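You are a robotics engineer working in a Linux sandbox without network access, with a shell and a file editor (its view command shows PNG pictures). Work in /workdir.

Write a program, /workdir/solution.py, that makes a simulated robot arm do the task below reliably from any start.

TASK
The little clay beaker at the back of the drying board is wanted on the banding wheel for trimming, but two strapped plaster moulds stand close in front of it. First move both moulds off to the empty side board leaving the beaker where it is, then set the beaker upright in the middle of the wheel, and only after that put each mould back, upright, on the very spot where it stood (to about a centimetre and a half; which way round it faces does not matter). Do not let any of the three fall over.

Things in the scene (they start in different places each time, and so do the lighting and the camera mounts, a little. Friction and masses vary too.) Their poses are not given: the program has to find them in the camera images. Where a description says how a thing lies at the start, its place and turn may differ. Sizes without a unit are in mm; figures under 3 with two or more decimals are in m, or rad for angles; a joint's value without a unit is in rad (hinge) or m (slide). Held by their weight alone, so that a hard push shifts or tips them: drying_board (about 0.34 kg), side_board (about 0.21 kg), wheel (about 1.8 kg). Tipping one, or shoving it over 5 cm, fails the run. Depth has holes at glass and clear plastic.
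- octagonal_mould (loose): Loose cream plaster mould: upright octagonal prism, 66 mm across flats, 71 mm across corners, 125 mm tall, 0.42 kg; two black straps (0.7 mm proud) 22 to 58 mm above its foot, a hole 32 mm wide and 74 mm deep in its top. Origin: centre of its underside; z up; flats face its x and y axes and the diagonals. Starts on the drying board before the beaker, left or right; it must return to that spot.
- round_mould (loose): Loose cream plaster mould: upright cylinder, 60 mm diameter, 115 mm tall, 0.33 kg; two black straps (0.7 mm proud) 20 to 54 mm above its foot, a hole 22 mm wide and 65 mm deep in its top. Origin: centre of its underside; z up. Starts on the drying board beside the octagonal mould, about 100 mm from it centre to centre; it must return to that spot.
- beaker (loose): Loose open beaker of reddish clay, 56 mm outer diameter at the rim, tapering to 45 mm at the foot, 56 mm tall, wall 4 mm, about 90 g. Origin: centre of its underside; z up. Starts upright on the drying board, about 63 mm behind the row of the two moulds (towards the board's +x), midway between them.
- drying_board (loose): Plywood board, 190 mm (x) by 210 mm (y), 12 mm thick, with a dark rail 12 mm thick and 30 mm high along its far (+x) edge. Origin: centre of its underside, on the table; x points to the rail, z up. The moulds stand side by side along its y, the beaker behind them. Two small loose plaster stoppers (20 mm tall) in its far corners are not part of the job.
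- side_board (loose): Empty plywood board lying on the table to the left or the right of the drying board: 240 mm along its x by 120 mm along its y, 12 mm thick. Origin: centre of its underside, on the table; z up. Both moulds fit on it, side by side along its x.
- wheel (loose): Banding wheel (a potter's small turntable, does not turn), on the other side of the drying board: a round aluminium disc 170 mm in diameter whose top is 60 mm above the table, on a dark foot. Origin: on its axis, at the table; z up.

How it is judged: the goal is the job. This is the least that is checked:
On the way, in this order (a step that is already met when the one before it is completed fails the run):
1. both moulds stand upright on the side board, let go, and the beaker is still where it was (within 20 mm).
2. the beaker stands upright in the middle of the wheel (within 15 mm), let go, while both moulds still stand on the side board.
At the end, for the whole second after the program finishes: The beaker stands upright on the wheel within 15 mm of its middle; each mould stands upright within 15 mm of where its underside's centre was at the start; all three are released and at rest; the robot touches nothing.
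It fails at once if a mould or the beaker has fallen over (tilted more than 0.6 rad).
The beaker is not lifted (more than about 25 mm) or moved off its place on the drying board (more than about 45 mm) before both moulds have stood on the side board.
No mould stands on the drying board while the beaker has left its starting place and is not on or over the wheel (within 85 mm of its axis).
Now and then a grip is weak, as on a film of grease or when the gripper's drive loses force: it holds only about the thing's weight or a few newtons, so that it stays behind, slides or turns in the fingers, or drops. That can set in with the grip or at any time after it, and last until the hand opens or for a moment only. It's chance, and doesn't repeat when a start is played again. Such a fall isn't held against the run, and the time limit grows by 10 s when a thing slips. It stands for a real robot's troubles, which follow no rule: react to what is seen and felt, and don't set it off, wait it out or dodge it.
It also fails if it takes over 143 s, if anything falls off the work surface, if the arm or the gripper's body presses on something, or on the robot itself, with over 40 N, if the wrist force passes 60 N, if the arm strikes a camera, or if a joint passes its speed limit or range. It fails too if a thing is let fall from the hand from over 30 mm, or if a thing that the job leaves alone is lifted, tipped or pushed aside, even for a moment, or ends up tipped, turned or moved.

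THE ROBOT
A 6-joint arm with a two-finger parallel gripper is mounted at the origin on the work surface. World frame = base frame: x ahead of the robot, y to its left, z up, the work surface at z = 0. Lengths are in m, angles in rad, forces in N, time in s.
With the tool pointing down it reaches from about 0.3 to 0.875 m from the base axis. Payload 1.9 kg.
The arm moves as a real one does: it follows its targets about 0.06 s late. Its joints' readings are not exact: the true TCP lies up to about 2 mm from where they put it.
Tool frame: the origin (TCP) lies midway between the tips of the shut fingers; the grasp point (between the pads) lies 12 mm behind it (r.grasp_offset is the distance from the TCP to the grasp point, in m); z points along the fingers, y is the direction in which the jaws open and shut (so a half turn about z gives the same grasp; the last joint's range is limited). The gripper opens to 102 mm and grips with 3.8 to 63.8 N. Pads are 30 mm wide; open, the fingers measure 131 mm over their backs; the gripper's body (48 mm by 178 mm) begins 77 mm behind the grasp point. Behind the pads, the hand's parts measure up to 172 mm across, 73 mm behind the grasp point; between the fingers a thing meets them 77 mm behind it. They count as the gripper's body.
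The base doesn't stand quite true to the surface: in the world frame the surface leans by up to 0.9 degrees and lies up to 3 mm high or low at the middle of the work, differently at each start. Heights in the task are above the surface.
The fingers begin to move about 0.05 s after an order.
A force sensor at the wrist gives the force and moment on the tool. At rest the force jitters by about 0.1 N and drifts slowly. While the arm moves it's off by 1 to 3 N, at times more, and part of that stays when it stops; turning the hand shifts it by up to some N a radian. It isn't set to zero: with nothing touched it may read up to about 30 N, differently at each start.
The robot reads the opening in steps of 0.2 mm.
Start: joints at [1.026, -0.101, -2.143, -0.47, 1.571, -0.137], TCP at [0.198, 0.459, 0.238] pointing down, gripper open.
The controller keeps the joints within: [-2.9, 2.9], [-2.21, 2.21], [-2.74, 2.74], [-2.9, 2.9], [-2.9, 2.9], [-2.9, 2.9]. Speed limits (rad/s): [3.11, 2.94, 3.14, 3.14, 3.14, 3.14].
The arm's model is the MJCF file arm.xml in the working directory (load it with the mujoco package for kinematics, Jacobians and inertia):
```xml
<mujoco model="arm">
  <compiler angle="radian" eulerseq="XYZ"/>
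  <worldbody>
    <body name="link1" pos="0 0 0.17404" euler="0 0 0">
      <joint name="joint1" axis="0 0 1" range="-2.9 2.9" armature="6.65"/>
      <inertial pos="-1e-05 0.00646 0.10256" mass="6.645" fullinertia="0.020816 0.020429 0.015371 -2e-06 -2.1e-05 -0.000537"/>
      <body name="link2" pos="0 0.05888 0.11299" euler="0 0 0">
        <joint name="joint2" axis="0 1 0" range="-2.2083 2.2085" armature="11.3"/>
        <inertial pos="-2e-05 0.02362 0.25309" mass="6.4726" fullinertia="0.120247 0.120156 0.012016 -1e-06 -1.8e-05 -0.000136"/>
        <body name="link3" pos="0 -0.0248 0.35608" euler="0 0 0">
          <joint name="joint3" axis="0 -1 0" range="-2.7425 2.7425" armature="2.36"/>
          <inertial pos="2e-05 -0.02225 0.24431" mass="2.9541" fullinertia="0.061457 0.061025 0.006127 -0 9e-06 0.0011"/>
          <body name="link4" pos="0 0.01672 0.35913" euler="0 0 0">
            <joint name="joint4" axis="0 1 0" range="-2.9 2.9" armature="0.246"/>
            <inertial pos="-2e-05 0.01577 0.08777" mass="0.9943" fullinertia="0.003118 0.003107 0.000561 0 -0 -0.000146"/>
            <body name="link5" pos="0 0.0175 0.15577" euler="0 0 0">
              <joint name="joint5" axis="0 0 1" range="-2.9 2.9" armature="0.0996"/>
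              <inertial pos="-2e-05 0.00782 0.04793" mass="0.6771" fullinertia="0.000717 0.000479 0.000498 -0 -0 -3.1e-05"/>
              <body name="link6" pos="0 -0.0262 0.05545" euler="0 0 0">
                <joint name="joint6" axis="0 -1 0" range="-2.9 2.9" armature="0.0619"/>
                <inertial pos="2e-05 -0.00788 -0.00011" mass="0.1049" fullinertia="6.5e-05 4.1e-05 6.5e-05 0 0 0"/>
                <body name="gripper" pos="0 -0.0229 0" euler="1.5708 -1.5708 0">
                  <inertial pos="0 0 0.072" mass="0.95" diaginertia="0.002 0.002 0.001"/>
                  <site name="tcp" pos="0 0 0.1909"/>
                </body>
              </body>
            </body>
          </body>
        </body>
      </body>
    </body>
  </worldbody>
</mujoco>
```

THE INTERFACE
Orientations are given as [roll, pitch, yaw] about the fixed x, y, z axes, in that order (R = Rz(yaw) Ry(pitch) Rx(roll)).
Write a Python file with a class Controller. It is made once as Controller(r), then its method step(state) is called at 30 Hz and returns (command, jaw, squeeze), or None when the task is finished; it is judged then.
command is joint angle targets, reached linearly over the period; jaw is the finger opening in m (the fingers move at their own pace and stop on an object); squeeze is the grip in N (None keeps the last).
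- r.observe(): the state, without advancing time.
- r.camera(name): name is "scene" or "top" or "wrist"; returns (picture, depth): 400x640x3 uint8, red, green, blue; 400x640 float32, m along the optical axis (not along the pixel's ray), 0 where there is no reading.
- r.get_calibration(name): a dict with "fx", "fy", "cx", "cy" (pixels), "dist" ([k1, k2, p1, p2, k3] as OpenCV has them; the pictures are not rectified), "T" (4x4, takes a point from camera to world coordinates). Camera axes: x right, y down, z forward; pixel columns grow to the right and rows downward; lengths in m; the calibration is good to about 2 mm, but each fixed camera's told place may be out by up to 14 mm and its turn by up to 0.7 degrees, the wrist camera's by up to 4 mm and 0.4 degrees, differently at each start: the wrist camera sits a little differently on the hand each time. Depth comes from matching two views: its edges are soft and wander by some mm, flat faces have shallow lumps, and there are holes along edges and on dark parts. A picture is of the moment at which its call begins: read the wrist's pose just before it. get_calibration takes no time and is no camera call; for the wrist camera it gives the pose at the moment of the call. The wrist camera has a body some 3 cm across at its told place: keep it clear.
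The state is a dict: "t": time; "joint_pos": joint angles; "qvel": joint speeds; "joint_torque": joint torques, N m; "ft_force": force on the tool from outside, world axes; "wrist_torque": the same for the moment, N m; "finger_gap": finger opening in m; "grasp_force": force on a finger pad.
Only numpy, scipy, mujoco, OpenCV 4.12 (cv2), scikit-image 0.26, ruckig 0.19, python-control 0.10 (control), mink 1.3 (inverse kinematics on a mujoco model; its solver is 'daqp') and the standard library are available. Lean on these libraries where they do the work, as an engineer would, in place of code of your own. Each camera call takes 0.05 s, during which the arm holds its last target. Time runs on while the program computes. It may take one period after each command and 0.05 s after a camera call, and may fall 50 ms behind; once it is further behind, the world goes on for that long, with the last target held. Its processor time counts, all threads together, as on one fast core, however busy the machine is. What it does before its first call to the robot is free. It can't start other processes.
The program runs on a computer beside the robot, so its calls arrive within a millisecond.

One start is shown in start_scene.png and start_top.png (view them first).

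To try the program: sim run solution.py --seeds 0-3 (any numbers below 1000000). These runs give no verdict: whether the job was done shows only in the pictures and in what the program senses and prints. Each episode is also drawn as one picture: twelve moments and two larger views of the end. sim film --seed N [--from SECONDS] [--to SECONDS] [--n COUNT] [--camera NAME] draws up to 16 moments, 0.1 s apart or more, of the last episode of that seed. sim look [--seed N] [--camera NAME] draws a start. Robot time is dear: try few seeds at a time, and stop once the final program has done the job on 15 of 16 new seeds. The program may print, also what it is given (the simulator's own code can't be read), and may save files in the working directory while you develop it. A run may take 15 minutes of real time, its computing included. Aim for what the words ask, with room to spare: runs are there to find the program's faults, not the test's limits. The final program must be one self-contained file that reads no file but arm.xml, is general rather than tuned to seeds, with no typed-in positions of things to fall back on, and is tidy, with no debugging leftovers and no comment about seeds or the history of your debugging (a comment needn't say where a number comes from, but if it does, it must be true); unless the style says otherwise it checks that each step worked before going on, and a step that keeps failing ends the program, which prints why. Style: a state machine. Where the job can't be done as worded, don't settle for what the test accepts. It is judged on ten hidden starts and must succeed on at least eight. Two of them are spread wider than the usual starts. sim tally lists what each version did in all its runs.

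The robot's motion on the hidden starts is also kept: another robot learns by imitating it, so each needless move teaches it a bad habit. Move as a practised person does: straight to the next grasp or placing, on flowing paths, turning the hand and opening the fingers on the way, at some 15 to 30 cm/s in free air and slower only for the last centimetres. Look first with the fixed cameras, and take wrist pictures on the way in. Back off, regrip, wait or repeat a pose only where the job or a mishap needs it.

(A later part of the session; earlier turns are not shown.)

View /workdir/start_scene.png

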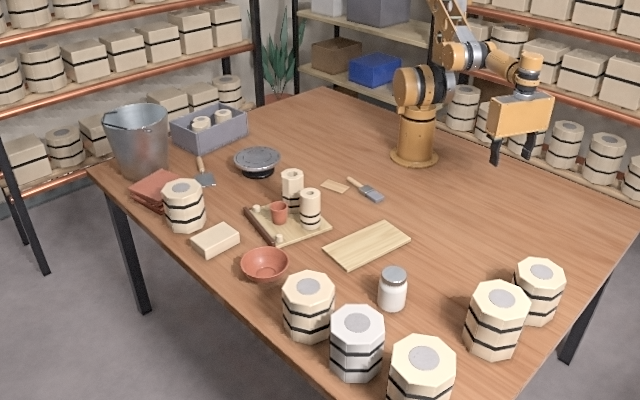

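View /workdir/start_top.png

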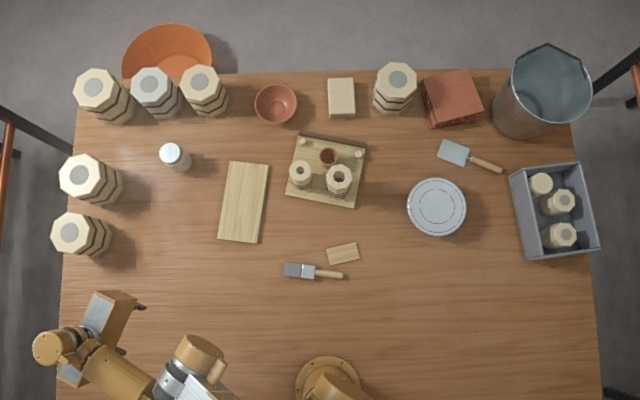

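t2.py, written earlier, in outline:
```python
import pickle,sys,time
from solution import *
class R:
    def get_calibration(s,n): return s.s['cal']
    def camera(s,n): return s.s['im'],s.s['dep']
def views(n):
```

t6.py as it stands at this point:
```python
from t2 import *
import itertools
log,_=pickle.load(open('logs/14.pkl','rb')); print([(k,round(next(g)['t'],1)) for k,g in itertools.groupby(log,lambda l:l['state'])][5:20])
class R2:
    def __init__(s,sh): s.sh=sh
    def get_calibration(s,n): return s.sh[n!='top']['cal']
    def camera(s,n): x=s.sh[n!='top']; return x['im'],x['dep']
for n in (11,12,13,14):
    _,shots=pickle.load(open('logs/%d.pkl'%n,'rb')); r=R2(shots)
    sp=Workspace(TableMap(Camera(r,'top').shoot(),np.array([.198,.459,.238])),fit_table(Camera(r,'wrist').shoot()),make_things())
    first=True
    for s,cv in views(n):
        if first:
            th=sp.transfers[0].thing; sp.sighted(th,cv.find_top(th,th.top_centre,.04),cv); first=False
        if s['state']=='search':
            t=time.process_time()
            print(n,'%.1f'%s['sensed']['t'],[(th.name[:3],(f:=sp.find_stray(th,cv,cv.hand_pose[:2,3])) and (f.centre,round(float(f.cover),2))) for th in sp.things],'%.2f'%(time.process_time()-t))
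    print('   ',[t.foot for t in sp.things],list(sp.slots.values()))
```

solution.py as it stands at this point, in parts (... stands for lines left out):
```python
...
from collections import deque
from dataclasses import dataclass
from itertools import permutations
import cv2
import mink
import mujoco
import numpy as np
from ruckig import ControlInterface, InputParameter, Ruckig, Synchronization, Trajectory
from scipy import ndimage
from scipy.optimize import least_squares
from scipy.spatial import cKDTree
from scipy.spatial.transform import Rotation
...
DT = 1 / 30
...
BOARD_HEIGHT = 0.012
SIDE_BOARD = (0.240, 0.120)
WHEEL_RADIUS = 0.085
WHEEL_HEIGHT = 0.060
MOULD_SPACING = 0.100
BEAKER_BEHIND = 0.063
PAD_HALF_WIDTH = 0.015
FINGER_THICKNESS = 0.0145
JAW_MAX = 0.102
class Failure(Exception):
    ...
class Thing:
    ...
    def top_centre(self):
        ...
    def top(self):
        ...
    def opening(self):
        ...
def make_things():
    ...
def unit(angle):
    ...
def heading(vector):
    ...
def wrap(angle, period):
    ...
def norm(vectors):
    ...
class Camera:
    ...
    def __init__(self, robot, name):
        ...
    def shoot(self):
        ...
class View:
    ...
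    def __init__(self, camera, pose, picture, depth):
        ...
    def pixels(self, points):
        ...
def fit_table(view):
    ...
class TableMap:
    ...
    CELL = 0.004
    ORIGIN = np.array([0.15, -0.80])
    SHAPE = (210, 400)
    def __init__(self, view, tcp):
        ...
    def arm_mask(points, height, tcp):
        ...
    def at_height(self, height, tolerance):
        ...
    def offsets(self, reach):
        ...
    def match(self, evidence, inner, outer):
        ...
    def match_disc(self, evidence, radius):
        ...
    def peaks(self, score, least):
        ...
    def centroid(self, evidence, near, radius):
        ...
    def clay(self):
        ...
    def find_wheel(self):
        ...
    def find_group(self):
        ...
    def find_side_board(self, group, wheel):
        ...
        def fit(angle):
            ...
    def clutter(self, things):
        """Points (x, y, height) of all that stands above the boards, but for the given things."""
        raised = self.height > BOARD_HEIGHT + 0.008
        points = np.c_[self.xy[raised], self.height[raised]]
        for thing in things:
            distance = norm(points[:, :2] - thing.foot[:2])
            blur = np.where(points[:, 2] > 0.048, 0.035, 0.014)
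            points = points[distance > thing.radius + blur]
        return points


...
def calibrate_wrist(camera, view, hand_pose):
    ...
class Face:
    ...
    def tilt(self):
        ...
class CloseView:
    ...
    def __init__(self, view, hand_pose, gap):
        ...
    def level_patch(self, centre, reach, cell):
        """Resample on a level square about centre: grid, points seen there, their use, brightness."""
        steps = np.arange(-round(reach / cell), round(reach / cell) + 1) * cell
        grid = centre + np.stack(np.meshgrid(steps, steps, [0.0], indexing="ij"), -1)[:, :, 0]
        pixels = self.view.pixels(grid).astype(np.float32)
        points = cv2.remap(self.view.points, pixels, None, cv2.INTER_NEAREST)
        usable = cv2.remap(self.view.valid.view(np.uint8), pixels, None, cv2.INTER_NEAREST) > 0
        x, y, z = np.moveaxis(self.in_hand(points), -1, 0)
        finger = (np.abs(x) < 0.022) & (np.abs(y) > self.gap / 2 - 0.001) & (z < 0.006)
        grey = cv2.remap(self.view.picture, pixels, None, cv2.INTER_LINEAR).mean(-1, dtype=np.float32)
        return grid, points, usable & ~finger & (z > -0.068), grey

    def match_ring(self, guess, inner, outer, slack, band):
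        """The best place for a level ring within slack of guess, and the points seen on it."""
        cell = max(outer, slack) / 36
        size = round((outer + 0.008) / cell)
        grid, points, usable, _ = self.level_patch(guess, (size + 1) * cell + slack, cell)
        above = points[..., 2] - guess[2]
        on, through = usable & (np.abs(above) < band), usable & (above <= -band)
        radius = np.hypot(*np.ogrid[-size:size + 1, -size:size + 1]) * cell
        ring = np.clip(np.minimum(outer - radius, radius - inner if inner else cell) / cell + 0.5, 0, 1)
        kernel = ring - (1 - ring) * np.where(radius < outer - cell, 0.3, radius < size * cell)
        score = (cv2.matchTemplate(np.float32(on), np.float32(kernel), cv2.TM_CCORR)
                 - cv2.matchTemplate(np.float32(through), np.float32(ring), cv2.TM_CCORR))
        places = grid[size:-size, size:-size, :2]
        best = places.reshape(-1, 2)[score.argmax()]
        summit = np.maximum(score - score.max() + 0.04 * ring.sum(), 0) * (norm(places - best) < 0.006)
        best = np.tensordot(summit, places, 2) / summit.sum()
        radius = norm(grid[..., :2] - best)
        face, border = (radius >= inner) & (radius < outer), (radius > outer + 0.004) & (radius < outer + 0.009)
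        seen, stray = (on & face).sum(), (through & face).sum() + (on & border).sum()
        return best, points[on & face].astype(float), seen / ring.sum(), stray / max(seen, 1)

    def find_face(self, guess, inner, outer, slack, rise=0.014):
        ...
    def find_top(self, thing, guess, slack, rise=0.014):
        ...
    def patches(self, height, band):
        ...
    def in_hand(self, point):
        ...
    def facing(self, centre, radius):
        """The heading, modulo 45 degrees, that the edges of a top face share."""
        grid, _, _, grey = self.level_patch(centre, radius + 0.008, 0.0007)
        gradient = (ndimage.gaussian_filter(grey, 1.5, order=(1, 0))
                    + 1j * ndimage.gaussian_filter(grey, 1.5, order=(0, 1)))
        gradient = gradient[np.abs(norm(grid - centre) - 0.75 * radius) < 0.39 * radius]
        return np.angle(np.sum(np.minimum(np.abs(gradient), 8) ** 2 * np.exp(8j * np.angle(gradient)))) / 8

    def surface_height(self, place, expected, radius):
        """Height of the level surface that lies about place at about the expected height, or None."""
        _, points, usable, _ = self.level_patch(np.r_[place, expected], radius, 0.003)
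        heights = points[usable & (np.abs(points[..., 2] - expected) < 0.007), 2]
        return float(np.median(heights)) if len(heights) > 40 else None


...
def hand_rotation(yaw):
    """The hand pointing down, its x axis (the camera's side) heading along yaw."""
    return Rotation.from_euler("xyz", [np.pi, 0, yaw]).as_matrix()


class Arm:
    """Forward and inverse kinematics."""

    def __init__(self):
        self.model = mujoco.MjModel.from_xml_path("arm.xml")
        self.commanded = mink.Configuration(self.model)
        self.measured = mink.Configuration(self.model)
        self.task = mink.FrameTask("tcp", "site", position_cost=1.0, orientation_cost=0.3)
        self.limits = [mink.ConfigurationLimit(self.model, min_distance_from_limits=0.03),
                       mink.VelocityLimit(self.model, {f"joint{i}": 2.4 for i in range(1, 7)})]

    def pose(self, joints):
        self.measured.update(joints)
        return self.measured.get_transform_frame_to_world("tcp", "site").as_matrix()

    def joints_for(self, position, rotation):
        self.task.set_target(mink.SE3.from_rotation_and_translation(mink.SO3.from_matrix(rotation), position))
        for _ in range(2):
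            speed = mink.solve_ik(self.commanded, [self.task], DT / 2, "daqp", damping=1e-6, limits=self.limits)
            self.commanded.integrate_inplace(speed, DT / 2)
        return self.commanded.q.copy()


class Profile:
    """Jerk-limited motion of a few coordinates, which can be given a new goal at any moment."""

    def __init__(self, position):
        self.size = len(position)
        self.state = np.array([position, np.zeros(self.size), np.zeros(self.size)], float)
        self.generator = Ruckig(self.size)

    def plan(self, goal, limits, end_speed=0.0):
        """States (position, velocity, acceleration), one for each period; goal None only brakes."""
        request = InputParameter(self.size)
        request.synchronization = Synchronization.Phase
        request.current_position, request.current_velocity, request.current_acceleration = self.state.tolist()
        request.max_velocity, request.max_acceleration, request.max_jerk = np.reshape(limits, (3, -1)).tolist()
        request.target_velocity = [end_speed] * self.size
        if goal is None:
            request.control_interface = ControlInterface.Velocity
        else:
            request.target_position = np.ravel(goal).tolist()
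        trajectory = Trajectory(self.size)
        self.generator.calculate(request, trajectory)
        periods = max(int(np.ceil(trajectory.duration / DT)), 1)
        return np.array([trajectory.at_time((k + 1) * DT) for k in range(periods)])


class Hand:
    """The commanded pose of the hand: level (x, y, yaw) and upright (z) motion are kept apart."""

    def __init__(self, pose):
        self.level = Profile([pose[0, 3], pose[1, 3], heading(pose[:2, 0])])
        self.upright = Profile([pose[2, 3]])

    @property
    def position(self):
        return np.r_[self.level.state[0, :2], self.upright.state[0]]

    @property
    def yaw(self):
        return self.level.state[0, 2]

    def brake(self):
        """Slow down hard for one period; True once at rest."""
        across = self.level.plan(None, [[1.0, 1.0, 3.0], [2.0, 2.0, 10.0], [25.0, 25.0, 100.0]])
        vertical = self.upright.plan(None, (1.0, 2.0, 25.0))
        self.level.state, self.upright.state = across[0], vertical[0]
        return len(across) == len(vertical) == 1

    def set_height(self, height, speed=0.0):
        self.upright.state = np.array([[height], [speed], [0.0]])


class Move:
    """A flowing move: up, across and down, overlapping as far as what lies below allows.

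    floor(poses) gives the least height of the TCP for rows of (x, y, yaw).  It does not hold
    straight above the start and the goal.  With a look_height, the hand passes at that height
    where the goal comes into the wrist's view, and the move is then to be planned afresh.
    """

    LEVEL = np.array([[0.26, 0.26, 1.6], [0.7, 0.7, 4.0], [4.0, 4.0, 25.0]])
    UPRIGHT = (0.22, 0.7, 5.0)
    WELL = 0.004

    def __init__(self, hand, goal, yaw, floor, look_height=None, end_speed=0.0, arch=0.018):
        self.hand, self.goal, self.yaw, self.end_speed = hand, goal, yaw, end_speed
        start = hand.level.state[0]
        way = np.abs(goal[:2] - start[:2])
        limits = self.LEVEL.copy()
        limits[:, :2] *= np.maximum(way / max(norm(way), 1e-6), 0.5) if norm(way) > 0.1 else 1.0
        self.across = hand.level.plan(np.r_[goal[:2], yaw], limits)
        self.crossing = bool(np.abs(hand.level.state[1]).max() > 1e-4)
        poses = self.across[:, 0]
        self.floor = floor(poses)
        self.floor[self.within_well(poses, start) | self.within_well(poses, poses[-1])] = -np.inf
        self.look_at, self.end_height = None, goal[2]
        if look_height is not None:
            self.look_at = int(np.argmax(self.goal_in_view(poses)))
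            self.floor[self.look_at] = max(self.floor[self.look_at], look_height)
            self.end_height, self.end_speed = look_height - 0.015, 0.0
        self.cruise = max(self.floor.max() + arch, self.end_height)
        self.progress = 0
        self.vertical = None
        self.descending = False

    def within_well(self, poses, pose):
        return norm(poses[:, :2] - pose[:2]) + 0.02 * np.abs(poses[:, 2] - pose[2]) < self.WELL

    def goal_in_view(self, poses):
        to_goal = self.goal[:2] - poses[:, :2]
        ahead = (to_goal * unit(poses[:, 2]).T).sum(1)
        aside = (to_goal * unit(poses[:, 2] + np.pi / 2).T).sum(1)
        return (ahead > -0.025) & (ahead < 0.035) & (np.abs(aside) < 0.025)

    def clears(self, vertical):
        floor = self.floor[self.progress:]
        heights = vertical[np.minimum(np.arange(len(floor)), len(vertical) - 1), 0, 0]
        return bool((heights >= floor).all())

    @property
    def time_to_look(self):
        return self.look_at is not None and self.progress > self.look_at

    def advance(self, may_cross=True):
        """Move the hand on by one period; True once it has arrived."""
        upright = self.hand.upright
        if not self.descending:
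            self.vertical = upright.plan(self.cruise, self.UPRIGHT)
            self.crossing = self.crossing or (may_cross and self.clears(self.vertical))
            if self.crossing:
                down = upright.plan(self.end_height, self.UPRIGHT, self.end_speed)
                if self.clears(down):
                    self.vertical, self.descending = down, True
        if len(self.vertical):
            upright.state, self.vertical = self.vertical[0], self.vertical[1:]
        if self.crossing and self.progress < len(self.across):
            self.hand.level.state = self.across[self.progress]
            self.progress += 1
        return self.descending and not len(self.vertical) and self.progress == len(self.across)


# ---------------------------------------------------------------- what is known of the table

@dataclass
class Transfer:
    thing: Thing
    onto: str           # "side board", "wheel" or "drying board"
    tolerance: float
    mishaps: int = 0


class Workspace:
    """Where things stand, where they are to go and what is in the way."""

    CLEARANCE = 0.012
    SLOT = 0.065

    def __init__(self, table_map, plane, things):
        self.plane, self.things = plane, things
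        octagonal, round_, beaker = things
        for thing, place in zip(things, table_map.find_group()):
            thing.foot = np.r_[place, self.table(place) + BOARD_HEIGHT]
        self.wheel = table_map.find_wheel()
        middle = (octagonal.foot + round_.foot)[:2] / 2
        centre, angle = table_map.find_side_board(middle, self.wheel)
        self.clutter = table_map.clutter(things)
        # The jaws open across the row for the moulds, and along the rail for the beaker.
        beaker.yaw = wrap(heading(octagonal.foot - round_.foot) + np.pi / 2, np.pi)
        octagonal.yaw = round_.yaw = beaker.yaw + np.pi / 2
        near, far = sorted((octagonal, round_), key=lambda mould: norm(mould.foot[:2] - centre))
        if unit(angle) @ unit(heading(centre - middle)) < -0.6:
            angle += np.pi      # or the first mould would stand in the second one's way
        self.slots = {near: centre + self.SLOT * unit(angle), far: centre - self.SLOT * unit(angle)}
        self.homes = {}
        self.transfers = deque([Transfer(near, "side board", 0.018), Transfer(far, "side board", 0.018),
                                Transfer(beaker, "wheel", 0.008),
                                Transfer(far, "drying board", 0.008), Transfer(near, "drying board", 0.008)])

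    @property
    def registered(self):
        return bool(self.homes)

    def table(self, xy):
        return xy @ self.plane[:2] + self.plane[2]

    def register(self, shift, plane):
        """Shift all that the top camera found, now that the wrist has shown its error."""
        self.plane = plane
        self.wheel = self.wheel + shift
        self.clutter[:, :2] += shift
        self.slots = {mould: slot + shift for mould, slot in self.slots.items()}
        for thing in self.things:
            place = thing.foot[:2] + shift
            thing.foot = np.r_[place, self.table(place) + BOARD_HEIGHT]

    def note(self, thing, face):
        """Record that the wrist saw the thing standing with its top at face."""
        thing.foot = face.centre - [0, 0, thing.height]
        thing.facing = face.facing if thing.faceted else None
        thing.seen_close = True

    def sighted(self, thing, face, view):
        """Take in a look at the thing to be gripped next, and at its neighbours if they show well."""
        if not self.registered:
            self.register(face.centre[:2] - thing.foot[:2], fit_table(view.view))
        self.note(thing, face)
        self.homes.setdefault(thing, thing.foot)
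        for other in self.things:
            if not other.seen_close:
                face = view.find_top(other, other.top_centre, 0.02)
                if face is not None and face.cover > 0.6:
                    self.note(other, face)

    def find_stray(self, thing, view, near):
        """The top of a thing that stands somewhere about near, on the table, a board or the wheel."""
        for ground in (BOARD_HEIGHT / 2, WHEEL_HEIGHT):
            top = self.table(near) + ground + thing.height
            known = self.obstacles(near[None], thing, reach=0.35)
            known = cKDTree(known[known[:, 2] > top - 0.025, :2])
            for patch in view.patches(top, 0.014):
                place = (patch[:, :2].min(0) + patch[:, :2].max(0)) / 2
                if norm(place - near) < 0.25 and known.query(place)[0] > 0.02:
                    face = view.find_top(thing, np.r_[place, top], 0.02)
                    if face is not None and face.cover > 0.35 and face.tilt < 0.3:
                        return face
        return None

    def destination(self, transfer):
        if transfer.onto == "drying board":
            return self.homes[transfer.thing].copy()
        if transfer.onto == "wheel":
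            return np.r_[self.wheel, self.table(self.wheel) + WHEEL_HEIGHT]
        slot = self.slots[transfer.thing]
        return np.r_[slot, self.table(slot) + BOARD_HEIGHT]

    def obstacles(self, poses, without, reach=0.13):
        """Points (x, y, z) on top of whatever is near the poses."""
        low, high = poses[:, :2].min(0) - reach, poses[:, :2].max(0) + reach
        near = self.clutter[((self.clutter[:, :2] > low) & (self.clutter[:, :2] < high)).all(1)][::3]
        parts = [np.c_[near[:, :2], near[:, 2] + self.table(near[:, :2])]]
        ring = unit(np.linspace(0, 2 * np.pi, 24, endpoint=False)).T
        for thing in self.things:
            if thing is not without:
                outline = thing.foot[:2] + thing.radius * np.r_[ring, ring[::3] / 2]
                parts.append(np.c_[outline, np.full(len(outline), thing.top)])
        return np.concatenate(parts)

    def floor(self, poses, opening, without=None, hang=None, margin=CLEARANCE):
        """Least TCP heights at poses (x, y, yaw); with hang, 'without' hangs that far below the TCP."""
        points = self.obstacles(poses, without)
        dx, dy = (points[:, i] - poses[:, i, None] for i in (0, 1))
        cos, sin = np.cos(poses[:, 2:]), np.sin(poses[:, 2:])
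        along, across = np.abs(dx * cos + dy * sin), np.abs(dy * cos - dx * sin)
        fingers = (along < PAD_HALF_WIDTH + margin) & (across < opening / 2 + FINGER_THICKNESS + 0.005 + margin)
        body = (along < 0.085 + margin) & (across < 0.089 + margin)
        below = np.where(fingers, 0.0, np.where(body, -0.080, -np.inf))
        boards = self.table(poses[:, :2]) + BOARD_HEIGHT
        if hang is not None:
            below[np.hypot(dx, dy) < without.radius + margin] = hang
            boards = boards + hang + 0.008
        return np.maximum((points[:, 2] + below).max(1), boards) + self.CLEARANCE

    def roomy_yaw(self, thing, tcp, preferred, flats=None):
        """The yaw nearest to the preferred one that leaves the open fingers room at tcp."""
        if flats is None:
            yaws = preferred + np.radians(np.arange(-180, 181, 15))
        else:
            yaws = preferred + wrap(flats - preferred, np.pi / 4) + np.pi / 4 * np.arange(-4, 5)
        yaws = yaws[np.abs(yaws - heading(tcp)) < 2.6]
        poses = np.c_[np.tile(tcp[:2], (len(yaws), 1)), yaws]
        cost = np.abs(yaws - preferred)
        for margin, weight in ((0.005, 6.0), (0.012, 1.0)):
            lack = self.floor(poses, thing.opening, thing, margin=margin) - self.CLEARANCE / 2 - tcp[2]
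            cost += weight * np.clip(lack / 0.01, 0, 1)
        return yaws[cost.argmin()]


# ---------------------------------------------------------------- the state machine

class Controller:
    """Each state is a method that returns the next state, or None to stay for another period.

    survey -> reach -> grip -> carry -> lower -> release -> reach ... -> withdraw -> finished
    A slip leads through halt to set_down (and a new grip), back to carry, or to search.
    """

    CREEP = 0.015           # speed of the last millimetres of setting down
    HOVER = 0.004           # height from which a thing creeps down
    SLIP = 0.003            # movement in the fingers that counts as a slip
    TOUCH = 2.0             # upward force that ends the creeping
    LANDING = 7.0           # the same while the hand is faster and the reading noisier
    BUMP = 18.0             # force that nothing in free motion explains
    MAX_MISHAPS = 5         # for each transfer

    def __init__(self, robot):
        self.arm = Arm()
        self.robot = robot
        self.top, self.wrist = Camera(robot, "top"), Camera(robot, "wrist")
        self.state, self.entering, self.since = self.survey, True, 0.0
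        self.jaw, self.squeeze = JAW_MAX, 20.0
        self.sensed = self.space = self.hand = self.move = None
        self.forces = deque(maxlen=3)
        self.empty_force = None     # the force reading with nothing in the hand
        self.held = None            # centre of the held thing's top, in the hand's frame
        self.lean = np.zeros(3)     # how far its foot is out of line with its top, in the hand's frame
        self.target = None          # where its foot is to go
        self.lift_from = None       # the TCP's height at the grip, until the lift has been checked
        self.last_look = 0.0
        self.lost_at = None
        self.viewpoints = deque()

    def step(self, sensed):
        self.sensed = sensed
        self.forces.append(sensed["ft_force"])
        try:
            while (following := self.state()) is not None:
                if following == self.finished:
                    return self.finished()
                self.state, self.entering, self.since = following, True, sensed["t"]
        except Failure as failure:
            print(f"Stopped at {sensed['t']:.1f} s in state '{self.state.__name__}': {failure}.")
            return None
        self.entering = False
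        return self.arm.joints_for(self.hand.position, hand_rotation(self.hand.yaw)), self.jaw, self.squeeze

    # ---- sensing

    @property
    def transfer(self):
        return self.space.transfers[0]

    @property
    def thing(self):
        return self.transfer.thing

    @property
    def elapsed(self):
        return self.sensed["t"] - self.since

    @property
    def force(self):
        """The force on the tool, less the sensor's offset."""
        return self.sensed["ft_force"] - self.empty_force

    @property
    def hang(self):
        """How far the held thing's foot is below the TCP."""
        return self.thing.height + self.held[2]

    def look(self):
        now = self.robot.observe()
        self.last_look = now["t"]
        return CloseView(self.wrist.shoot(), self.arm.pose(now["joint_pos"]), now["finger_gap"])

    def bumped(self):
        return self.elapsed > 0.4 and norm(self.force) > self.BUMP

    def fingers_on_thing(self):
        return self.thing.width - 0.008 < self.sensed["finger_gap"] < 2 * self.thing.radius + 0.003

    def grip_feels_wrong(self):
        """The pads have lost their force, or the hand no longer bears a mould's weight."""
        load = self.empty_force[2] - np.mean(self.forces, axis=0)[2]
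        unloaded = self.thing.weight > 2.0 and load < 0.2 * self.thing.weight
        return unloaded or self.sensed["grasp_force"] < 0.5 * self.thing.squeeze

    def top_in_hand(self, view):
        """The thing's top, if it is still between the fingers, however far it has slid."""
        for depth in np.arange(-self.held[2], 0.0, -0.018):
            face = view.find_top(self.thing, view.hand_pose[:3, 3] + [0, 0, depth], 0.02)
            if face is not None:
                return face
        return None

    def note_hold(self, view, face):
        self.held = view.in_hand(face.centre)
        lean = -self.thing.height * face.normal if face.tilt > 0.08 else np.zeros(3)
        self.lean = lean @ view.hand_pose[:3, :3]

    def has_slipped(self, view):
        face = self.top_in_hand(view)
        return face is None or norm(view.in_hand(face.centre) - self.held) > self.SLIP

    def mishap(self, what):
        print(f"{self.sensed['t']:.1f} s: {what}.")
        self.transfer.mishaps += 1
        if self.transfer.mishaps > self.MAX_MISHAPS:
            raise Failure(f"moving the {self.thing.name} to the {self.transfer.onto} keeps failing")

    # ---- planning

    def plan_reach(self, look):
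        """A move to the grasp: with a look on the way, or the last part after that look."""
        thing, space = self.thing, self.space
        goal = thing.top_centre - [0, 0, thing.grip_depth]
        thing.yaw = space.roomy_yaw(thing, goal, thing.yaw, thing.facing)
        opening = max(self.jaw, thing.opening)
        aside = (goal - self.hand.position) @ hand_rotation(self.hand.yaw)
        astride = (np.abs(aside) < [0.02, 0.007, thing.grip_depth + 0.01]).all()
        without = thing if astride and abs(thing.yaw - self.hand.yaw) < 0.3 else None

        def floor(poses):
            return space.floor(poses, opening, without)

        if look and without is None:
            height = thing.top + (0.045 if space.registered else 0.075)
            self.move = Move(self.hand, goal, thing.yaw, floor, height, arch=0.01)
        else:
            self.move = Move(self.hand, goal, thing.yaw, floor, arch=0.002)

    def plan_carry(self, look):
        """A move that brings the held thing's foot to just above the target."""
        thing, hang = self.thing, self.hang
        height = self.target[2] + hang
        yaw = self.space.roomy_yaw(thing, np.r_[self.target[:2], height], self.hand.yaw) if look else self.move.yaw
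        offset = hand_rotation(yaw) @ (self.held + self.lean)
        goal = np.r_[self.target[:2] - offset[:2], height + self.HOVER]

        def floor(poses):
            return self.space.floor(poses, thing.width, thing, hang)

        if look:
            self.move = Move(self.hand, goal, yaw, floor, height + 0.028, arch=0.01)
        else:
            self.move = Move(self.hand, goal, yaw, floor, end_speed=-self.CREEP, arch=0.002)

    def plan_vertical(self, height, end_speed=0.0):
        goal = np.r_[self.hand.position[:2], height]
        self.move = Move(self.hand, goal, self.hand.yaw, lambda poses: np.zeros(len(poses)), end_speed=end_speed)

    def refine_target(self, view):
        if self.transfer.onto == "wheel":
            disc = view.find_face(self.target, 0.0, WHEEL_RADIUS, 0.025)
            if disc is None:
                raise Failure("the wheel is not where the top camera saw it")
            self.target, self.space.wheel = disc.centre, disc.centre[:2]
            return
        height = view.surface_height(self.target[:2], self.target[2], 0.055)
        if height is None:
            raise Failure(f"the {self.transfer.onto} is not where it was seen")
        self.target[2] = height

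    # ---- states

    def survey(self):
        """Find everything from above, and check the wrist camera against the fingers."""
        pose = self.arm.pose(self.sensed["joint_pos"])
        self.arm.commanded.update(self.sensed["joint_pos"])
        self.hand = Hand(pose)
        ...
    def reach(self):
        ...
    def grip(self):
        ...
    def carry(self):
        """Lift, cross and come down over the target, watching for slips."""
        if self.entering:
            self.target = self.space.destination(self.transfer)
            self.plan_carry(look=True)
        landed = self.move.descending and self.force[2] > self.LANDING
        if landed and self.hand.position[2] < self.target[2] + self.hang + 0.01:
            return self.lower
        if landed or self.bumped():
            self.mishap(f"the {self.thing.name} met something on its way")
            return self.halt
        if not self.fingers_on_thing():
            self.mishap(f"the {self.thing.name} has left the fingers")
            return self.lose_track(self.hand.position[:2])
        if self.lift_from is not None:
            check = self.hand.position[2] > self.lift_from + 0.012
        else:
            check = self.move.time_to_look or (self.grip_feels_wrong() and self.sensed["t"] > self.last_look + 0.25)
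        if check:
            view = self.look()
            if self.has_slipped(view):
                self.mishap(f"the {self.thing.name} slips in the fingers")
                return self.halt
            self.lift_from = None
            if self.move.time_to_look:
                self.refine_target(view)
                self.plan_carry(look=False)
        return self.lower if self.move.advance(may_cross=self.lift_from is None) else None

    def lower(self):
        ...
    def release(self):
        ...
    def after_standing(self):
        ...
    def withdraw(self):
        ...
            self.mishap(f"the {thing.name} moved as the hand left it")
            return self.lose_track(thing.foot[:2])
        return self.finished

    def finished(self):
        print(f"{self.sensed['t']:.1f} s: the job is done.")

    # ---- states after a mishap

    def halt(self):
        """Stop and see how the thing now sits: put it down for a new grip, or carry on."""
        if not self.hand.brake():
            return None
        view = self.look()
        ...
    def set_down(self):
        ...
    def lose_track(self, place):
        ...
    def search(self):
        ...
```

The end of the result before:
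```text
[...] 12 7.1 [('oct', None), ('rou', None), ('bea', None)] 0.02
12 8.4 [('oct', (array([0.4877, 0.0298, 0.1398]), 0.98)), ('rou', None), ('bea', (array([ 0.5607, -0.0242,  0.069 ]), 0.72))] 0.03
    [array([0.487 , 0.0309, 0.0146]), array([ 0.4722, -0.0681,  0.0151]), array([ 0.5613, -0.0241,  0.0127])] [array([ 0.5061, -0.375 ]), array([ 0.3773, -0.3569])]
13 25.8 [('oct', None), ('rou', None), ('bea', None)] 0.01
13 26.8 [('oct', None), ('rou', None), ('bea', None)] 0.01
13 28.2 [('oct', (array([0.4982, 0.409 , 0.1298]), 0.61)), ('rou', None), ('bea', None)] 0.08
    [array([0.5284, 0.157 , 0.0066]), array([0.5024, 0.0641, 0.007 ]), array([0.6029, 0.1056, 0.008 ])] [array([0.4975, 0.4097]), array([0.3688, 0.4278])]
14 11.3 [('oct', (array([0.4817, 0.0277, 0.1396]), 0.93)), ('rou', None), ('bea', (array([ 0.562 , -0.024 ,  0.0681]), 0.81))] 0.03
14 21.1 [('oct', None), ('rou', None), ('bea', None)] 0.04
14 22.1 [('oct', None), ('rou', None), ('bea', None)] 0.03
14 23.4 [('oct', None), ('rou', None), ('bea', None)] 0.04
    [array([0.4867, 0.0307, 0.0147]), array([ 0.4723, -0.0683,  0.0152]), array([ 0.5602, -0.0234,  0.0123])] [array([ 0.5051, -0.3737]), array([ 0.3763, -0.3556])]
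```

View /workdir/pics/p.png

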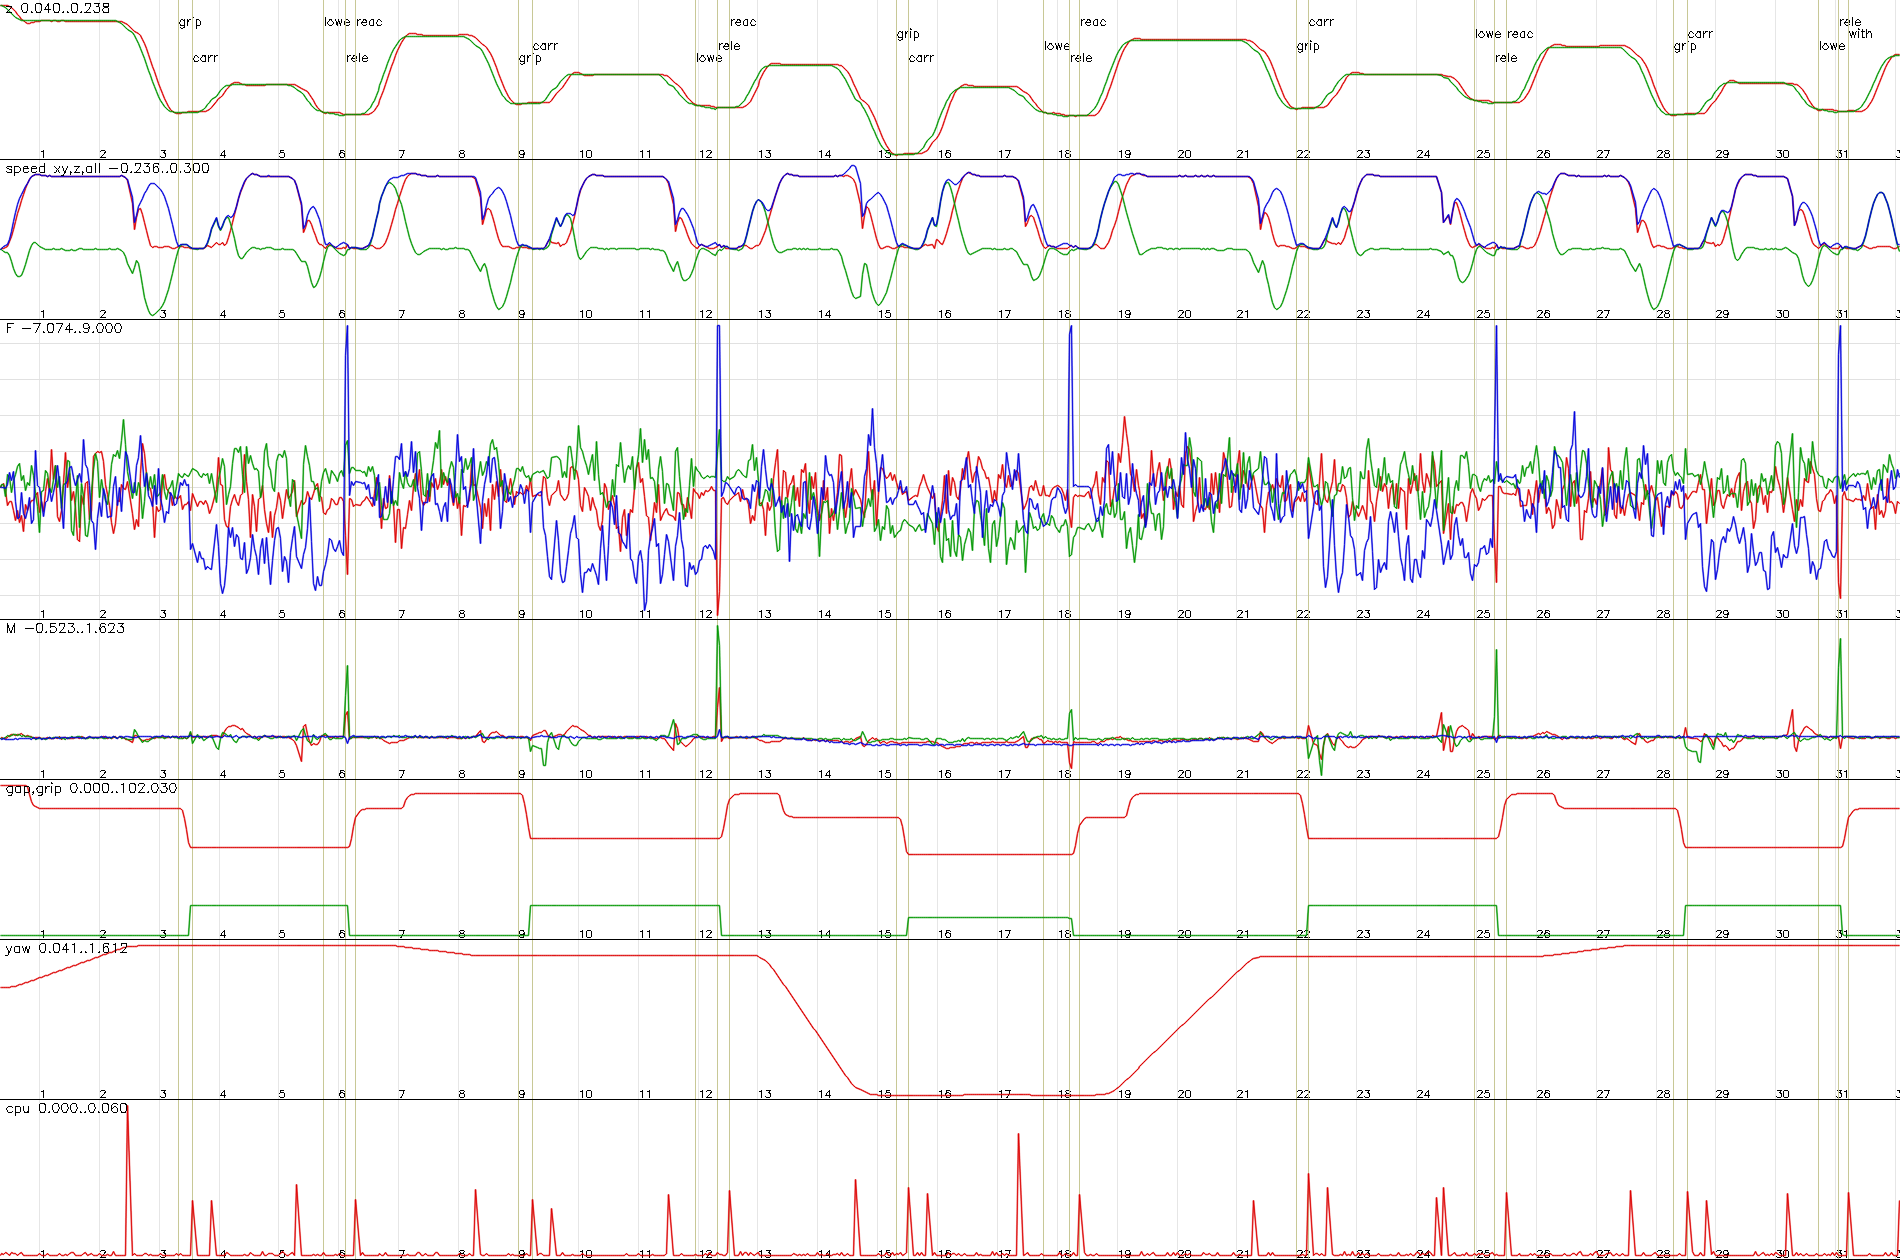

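```bash
cd /workdir; cat > t7.py <<'E'
from t2 import *
class R2:
    def __init__(s,sh): s.sh=sh
    def get_calibration(s,n): return s.sh[n!='top']['cal']
    def camera(s,n): x=s.sh[n!='top']; return x['im'],x['dep']
for n in range(5,11):
    _,shots=pickle.load(open('logs/%d.pkl'%n,'rb')); r=R2(shots)
    sp=Workspace(TableMap(Camera(r,'top').shoot(),np.array([.198,.459,.238])),fit_table(Camera(r,'wrist').shoot()),make_things())
    first=True
    for s,cv in views(n):
        if first:
            th=sp.transfers[0].thing; sp.sighted(th,cv.find_top(th,th.top_centre,.04),cv); first=False
        if s['state']=='reach' and s['onto']=='wheel':
            b=sp.things[2]; b0=cv.find_top(b,b.top_centre,.025).centre
            P=cv.view.points[cv.view.valid]; h=P[:,2]-(b0[2]-.056-.012)
            def sel(xy): d=norm(xy-b0[:2]); return (d>.036)&(d<.11)&((xy-b0[:2])@unit(b.yaw)>0.0)
            hh=h[sel(P[:,:2])&(h>.02)&(h<.055)]; c=sp.clutter[sel(sp.clutter[:,:2]),2]
            print(n,'wrist',np.percentile(hh,[25,50,90]),'map',np.percentile(c,[25,50,90]),len(c))
E
python t7.py; sed -n '/^class Controller/,$p' solution.py | head -60; python -m pyflakes solution.py 2>&1 | head; awk 'length>120' solution.py; wc -l solution.py
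```

```text
5 wrist [0.0292 0.031  0.0326] map [0.022  0.0238 0.0257] 193
6 wrist [0.0295 0.0313 0.0329] map [0.0219 0.0235 0.0262] 191
7 wrist [0.029  0.0306 0.0315] map [0.0213 0.0228 0.0249] 175
8 wrist [0.0291 0.031  0.032 ] map [0.0209 0.0222 0.0258] 134
9 wrist [0.0287 0.0303 0.0316] map [0.0215 0.0229 0.0253] 214
10 wrist [0.0293 0.0309 0.032 ] map [0.0216 0.0235 0.027 ] 180
class Controller:
    """Each state is a method that returns the next state, or None to stay for another period.

    survey -> reach -> grip -> carry -> lower -> release -> reach ... -> withdraw -> finished
    A slip leads through halt to set_down (and a new grip), back to carry, or to search.
    """

    CREEP = 0.015           # speed of the last millimetres of setting down
    HOVER = 0.004           # height from which a thing creeps down
    SLIP = 0.003            # movement in the fingers that counts as a slip
    TOUCH = 2.0             # upward force that ends the creeping
    LANDING = 7.0           # the same while the hand is faster and the reading noisier
    BUMP = 18.0             # force that nothing in free motion explains
    MAX_MISHAPS = 5         # for each transfer

    def __init__(self, robot):
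        self.arm = Arm()
        self.robot = robot
        self.top, self.wrist = Camera(robot, "top"), Camera(robot, "wrist")
        self.state, self.entering, self.since = self.survey, True, 0.0
        self.jaw, self.squeeze = JAW_MAX, 20.0
        self.sensed = self.space = self.hand = self.move = None
        self.forces = deque(maxlen=3)
        self.empty_force = None     # the force reading with nothing in the hand
        self.held = None            # centre of the held thing's top, in the hand's frame
        self.lean = np.zeros(3)     # how far its foot is out of line with its top, in the hand's frame
        self.target = None          # where its foot is to go
        self.lift_from = None       # the TCP's height at the grip, until the lift has been checked
        self.last_look = 0.0
        self.lost_at = None
        self.viewpoints = deque()

    def step(self, sensed):
        self.sensed = sensed
        self.forces.append(sensed["ft_force"])
        try:
            while (following := self.state()) is not None:
                if following == self.finished:
                    return self.finished()
                self.state, self.entering, self.since = following, True, sensed["t"]
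        except Failure as failure:
            print(f"Stopped at {sensed['t']:.1f} s in state '{self.state.__name__}': {failure}.")
            return None
        self.entering = False
        return self.arm.joints_for(self.hand.position, hand_rotation(self.hand.yaw)), self.jaw, self.squeeze

    # ---- sensing

    @property
    def transfer(self):
        return self.space.transfers[0]

    @property
    def thing(self):
        return self.transfer.thing

    @property
    def elapsed(self):
        return self.sensed["t"] - self.since

1030 solution.py
```

```bash
cd /workdir; python - <<'E'
def rep(s,a,b):
    assert s.count(a)==1,a
    return s.replace(a,b)
s=open('solution.py').read()
s=rep(s,'''            points = points[distance > thing.radius + blur]
''','''            points = points[distance > thing.radius + blur]
        points[points[:, 2] < 0.04, 2] += 0.008     # soft depth flattens thin things such as the rail
''')
a=s.index("    def refine_target"); b=s.index("    # ---- states\n")
s=s[:a]+'''    def refine_target(self, view):
        """Correct the target from a wrist picture; False if the wheel or the board is not in it."""
        if self.transfer.onto == "wheel":
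            disc = view.find_face(self.target, 0.0, WHEEL_RADIUS, 0.025)
            if disc is not None:
                self.target, self.space.wheel = disc.centre, disc.centre[:2]
            return disc is not None
        height = view.surface_height(self.target[:2], self.target[2], 0.055)
        if height is not None:
            self.target[2] = height
        return height is not None

'''+s[b:]
s=rep(s,'''                self.refine_target(view)
''','''                if not self.refine_target(view):
                    self.mishap(f"the {self.transfer.onto} is not seen where it was")
                    return self.halt
''')
s=rep(s,'''    def surface_height(self, place''','''    def surface_height(self, place''')
s=rep(s,'''        """The best place for a level ring within slack of guess, and the points seen on it."""''','''        """The best place for a level ring within slack of guess.

        Also returns the points seen on the ring, the share of it that they cover, and the
        proportion of pixels that speak against it.
        """''')
s=rep(s,"points seen there, their use, brightness.","points seen, which are usable, brightness.")
open('solution.py','w').write(s)
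E
grep -n "^class \|^def " solution.py; awk 'length>120' solution.py; sim run solution.py --seeds 100-107
```

```text
36:class Failure(Exception):
41:class Thing:
70:def make_things():
76:def unit(angle):
80:def heading(vector):
84:def wrap(angle, period):
88:def norm(vectors):
94:class Camera:
112:class View:
131:def fit_table(view):
147:class TableMap:
273:def calibrate_wrist(camera, view, hand_pose):
289:class Face:
301:class CloseView:
390:def hand_rotation(yaw):
395:class Arm:
418:class Profile:
443:class Hand:
469:class Move:
541:class Transfer:
548:class Workspace:
676:class Controller:
seed 100: ran (32.2 s, 0.22 s of it while the program computed)
  peaks (forces smoothed over 0.04 s; joint_speed as a share of its limit): {'wrist_N': 14.51, 'joint_speed': 0.33}
  printed:
    5.9 s: the round mould stands on the side board, 1 mm from its mark.
    11.8 s: the octagonal mould stands on the side board, 1 mm from its mark.
    17.7 s: the beaker stands on the wheel, 1 mm from its mark.
    24.5 s: the octagonal mould stands on the drying board, 1 mm from its mark.
    30.0 s: the round mould stands on the drying board, 1 mm from its mark.
    30.9 s: the job is done.
seed 101: ran (33.58 s, 0.22 s of it while the program computed)
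  peaks (forces smoothed over 0.04 s; joint_speed as a share of its limit): {'wrist_N': 16.66, 'joint_speed': 0.66}
  printed:
    6.5 s: the round mould stands on the side board, 1 mm from its mark.
    12.3 s: the octagonal mould stands on the side board, 1 mm from its mark.
    19.0 s: the beaker stands on the wheel, 1 mm from its mark.
    25.9 s: the octagonal mould stands on the drying board, 1 mm from its mark.
    31.4 s: the round mould stands on the drying board, 1 mm from its mark.
    32.2 s: the job is done.
seed 102: ran (33.46 s, 0.23 s of it while the program computed)
  peaks (forces smoothed over 0.04 s; joint_speed as a share of its limit): {'wrist_N': 18.22, 'joint_speed': 0.59}
  printed:
    7.1 s: the octagonal mould stands on the side board, 1 mm from its mark.
    12.9 s: the round mould stands on the side board, 2 mm from its mark.
    18.8 s: the beaker stands on the wheel, 1 mm from its mark.
    25.7 s: the round mould stands on the drying board, 0 mm from its mark.
    31.3 s: the octagonal mould stands on the drying board, 1 mm from its mark.
    32.1 s: the job is done.
seed 103: ran (32.47 s, 0.21 s of it while the program computed)
  peaks (forces smoothed over 0.04 s; joint_speed as a share of its limit): {'wrist_N': 12.06, 'joint_speed': 0.3}
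  printed:
    5.9 s: the round mould stands on the side board, 1 mm from its mark.
    12.3 s: the octagonal mould stands on the side board, 1 mm from its mark.
    17.9 s: the beaker stands on the wheel, 1 mm from its mark.
    24.8 s: the octagonal mould stands on the drying board, 1 mm from its mark.
    30.3 s: the round mould stands on the drying board, 1 mm from its mark.
    31.1 s: the job is done.
seed 104: ran (34.58 s, 0.21 s of it while the program computed)
  peaks (forces smoothed over 0.04 s; joint_speed as a share of its limit): {'wrist_N': 14.73, 'joint_speed': 0.4}
  printed:
    6.4 s: the octagonal mould stands on the side board, 1 mm from its mark.
    12.2 s: the round mould stands on the side board, 1 mm from its mark.
    17.3 s: the beaker slips in the fingers.
    17.9 s: the beaker stands 13 mm off its mark.
    20.5 s: the beaker stands on the wheel, 1 mm from its mark.
    27.2 s: the round mould stands on the drying board, 1 mm from its mark.
    32.4 s: the octagonal mould stands on the drying board, 0 mm from its mark.
    33.2 s: the job is done.
seed 105: ran (34.23 s, 0.19 s of it while the program computed)
  peaks (forces smoothed over 0.04 s; joint_speed as a share of its limit): {'wrist_N': 12.25, 'joint_speed': 0.29}
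  printed:
    6.8 s: the octagonal mould stands on the side board, 1 mm from its mark.
    13.0 s: the round mould stands on the side board, 1 mm from its mark.
    19.1 s: the beaker stands on the wheel, 1 mm from its mark.
    26.1 s: the round mould stands on the drying board, 0 mm from its mark.
    32.0 s: the octagonal mould stands on the drying board, 1 mm from its mark.
    32.9 s: the job is done.
seed 106: ran (33.68 s, 0.22 s of it while the program computed)
  peaks (forces smoothed over 0.04 s; joint_speed as a share of its limit): {'wrist_N': 16.31, 'joint_speed': 0.28}
  printed:
    6.5 s: the round mould stands on the side board, 1 mm from its mark.
    12.7 s: the octagonal mould stands on the side board, 1 mm from its mark.
    18.6 s: the beaker stands on the wheel, 1 mm from its mark.
    25.7 s: the octagonal mould stands on the drying board, 1 mm from its mark.
    31.5 s: the round mould stands on the drying board, 0 mm from its mark.
    32.3 s: the job is done.
seed 107: ran (32.72 s, 0.2 s of it while the program computed)
  peaks (forces smoothed over 0.04 s; joint_speed as a share of its limit): {'wrist_N': 17.23, 'joint_speed': 0.55}
  printed:
    6.6 s: the round mould stands on the side board, 0 mm from its mark.
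    12.4 s: the octagonal mould stands on the side board, 1 mm from its mark.
    18.5 s: the beaker stands on the wheel, 1 mm from its mark.
    25.3 s: the octagonal mould stands on the drying board, 1 mm from its mark.
    30.5 s: the round mould stands on the drying board, 0 mm from its mark.
    31.4 s: the job is done.
seed 100 drawn, picture: /workdir/pics/film_35_100.png
seed 101 drawn, picture: /workdir/pics/film_35_101.png
seed 102 drawn, picture: /workdir/pics/film_35_102.png
seed 103 drawn, picture: /workdir/pics/film_35_103.png
seed 104 drawn, picture: /workdir/pics/film_35_104.png
seed 105 drawn, picture: /workdir/pics/film_35_105.png
seed 106 drawn, picture: /workdir/pics/film_35_106.png
seed 107 drawn, picture: /workdir/pics/film_35_107.png
8 run
```

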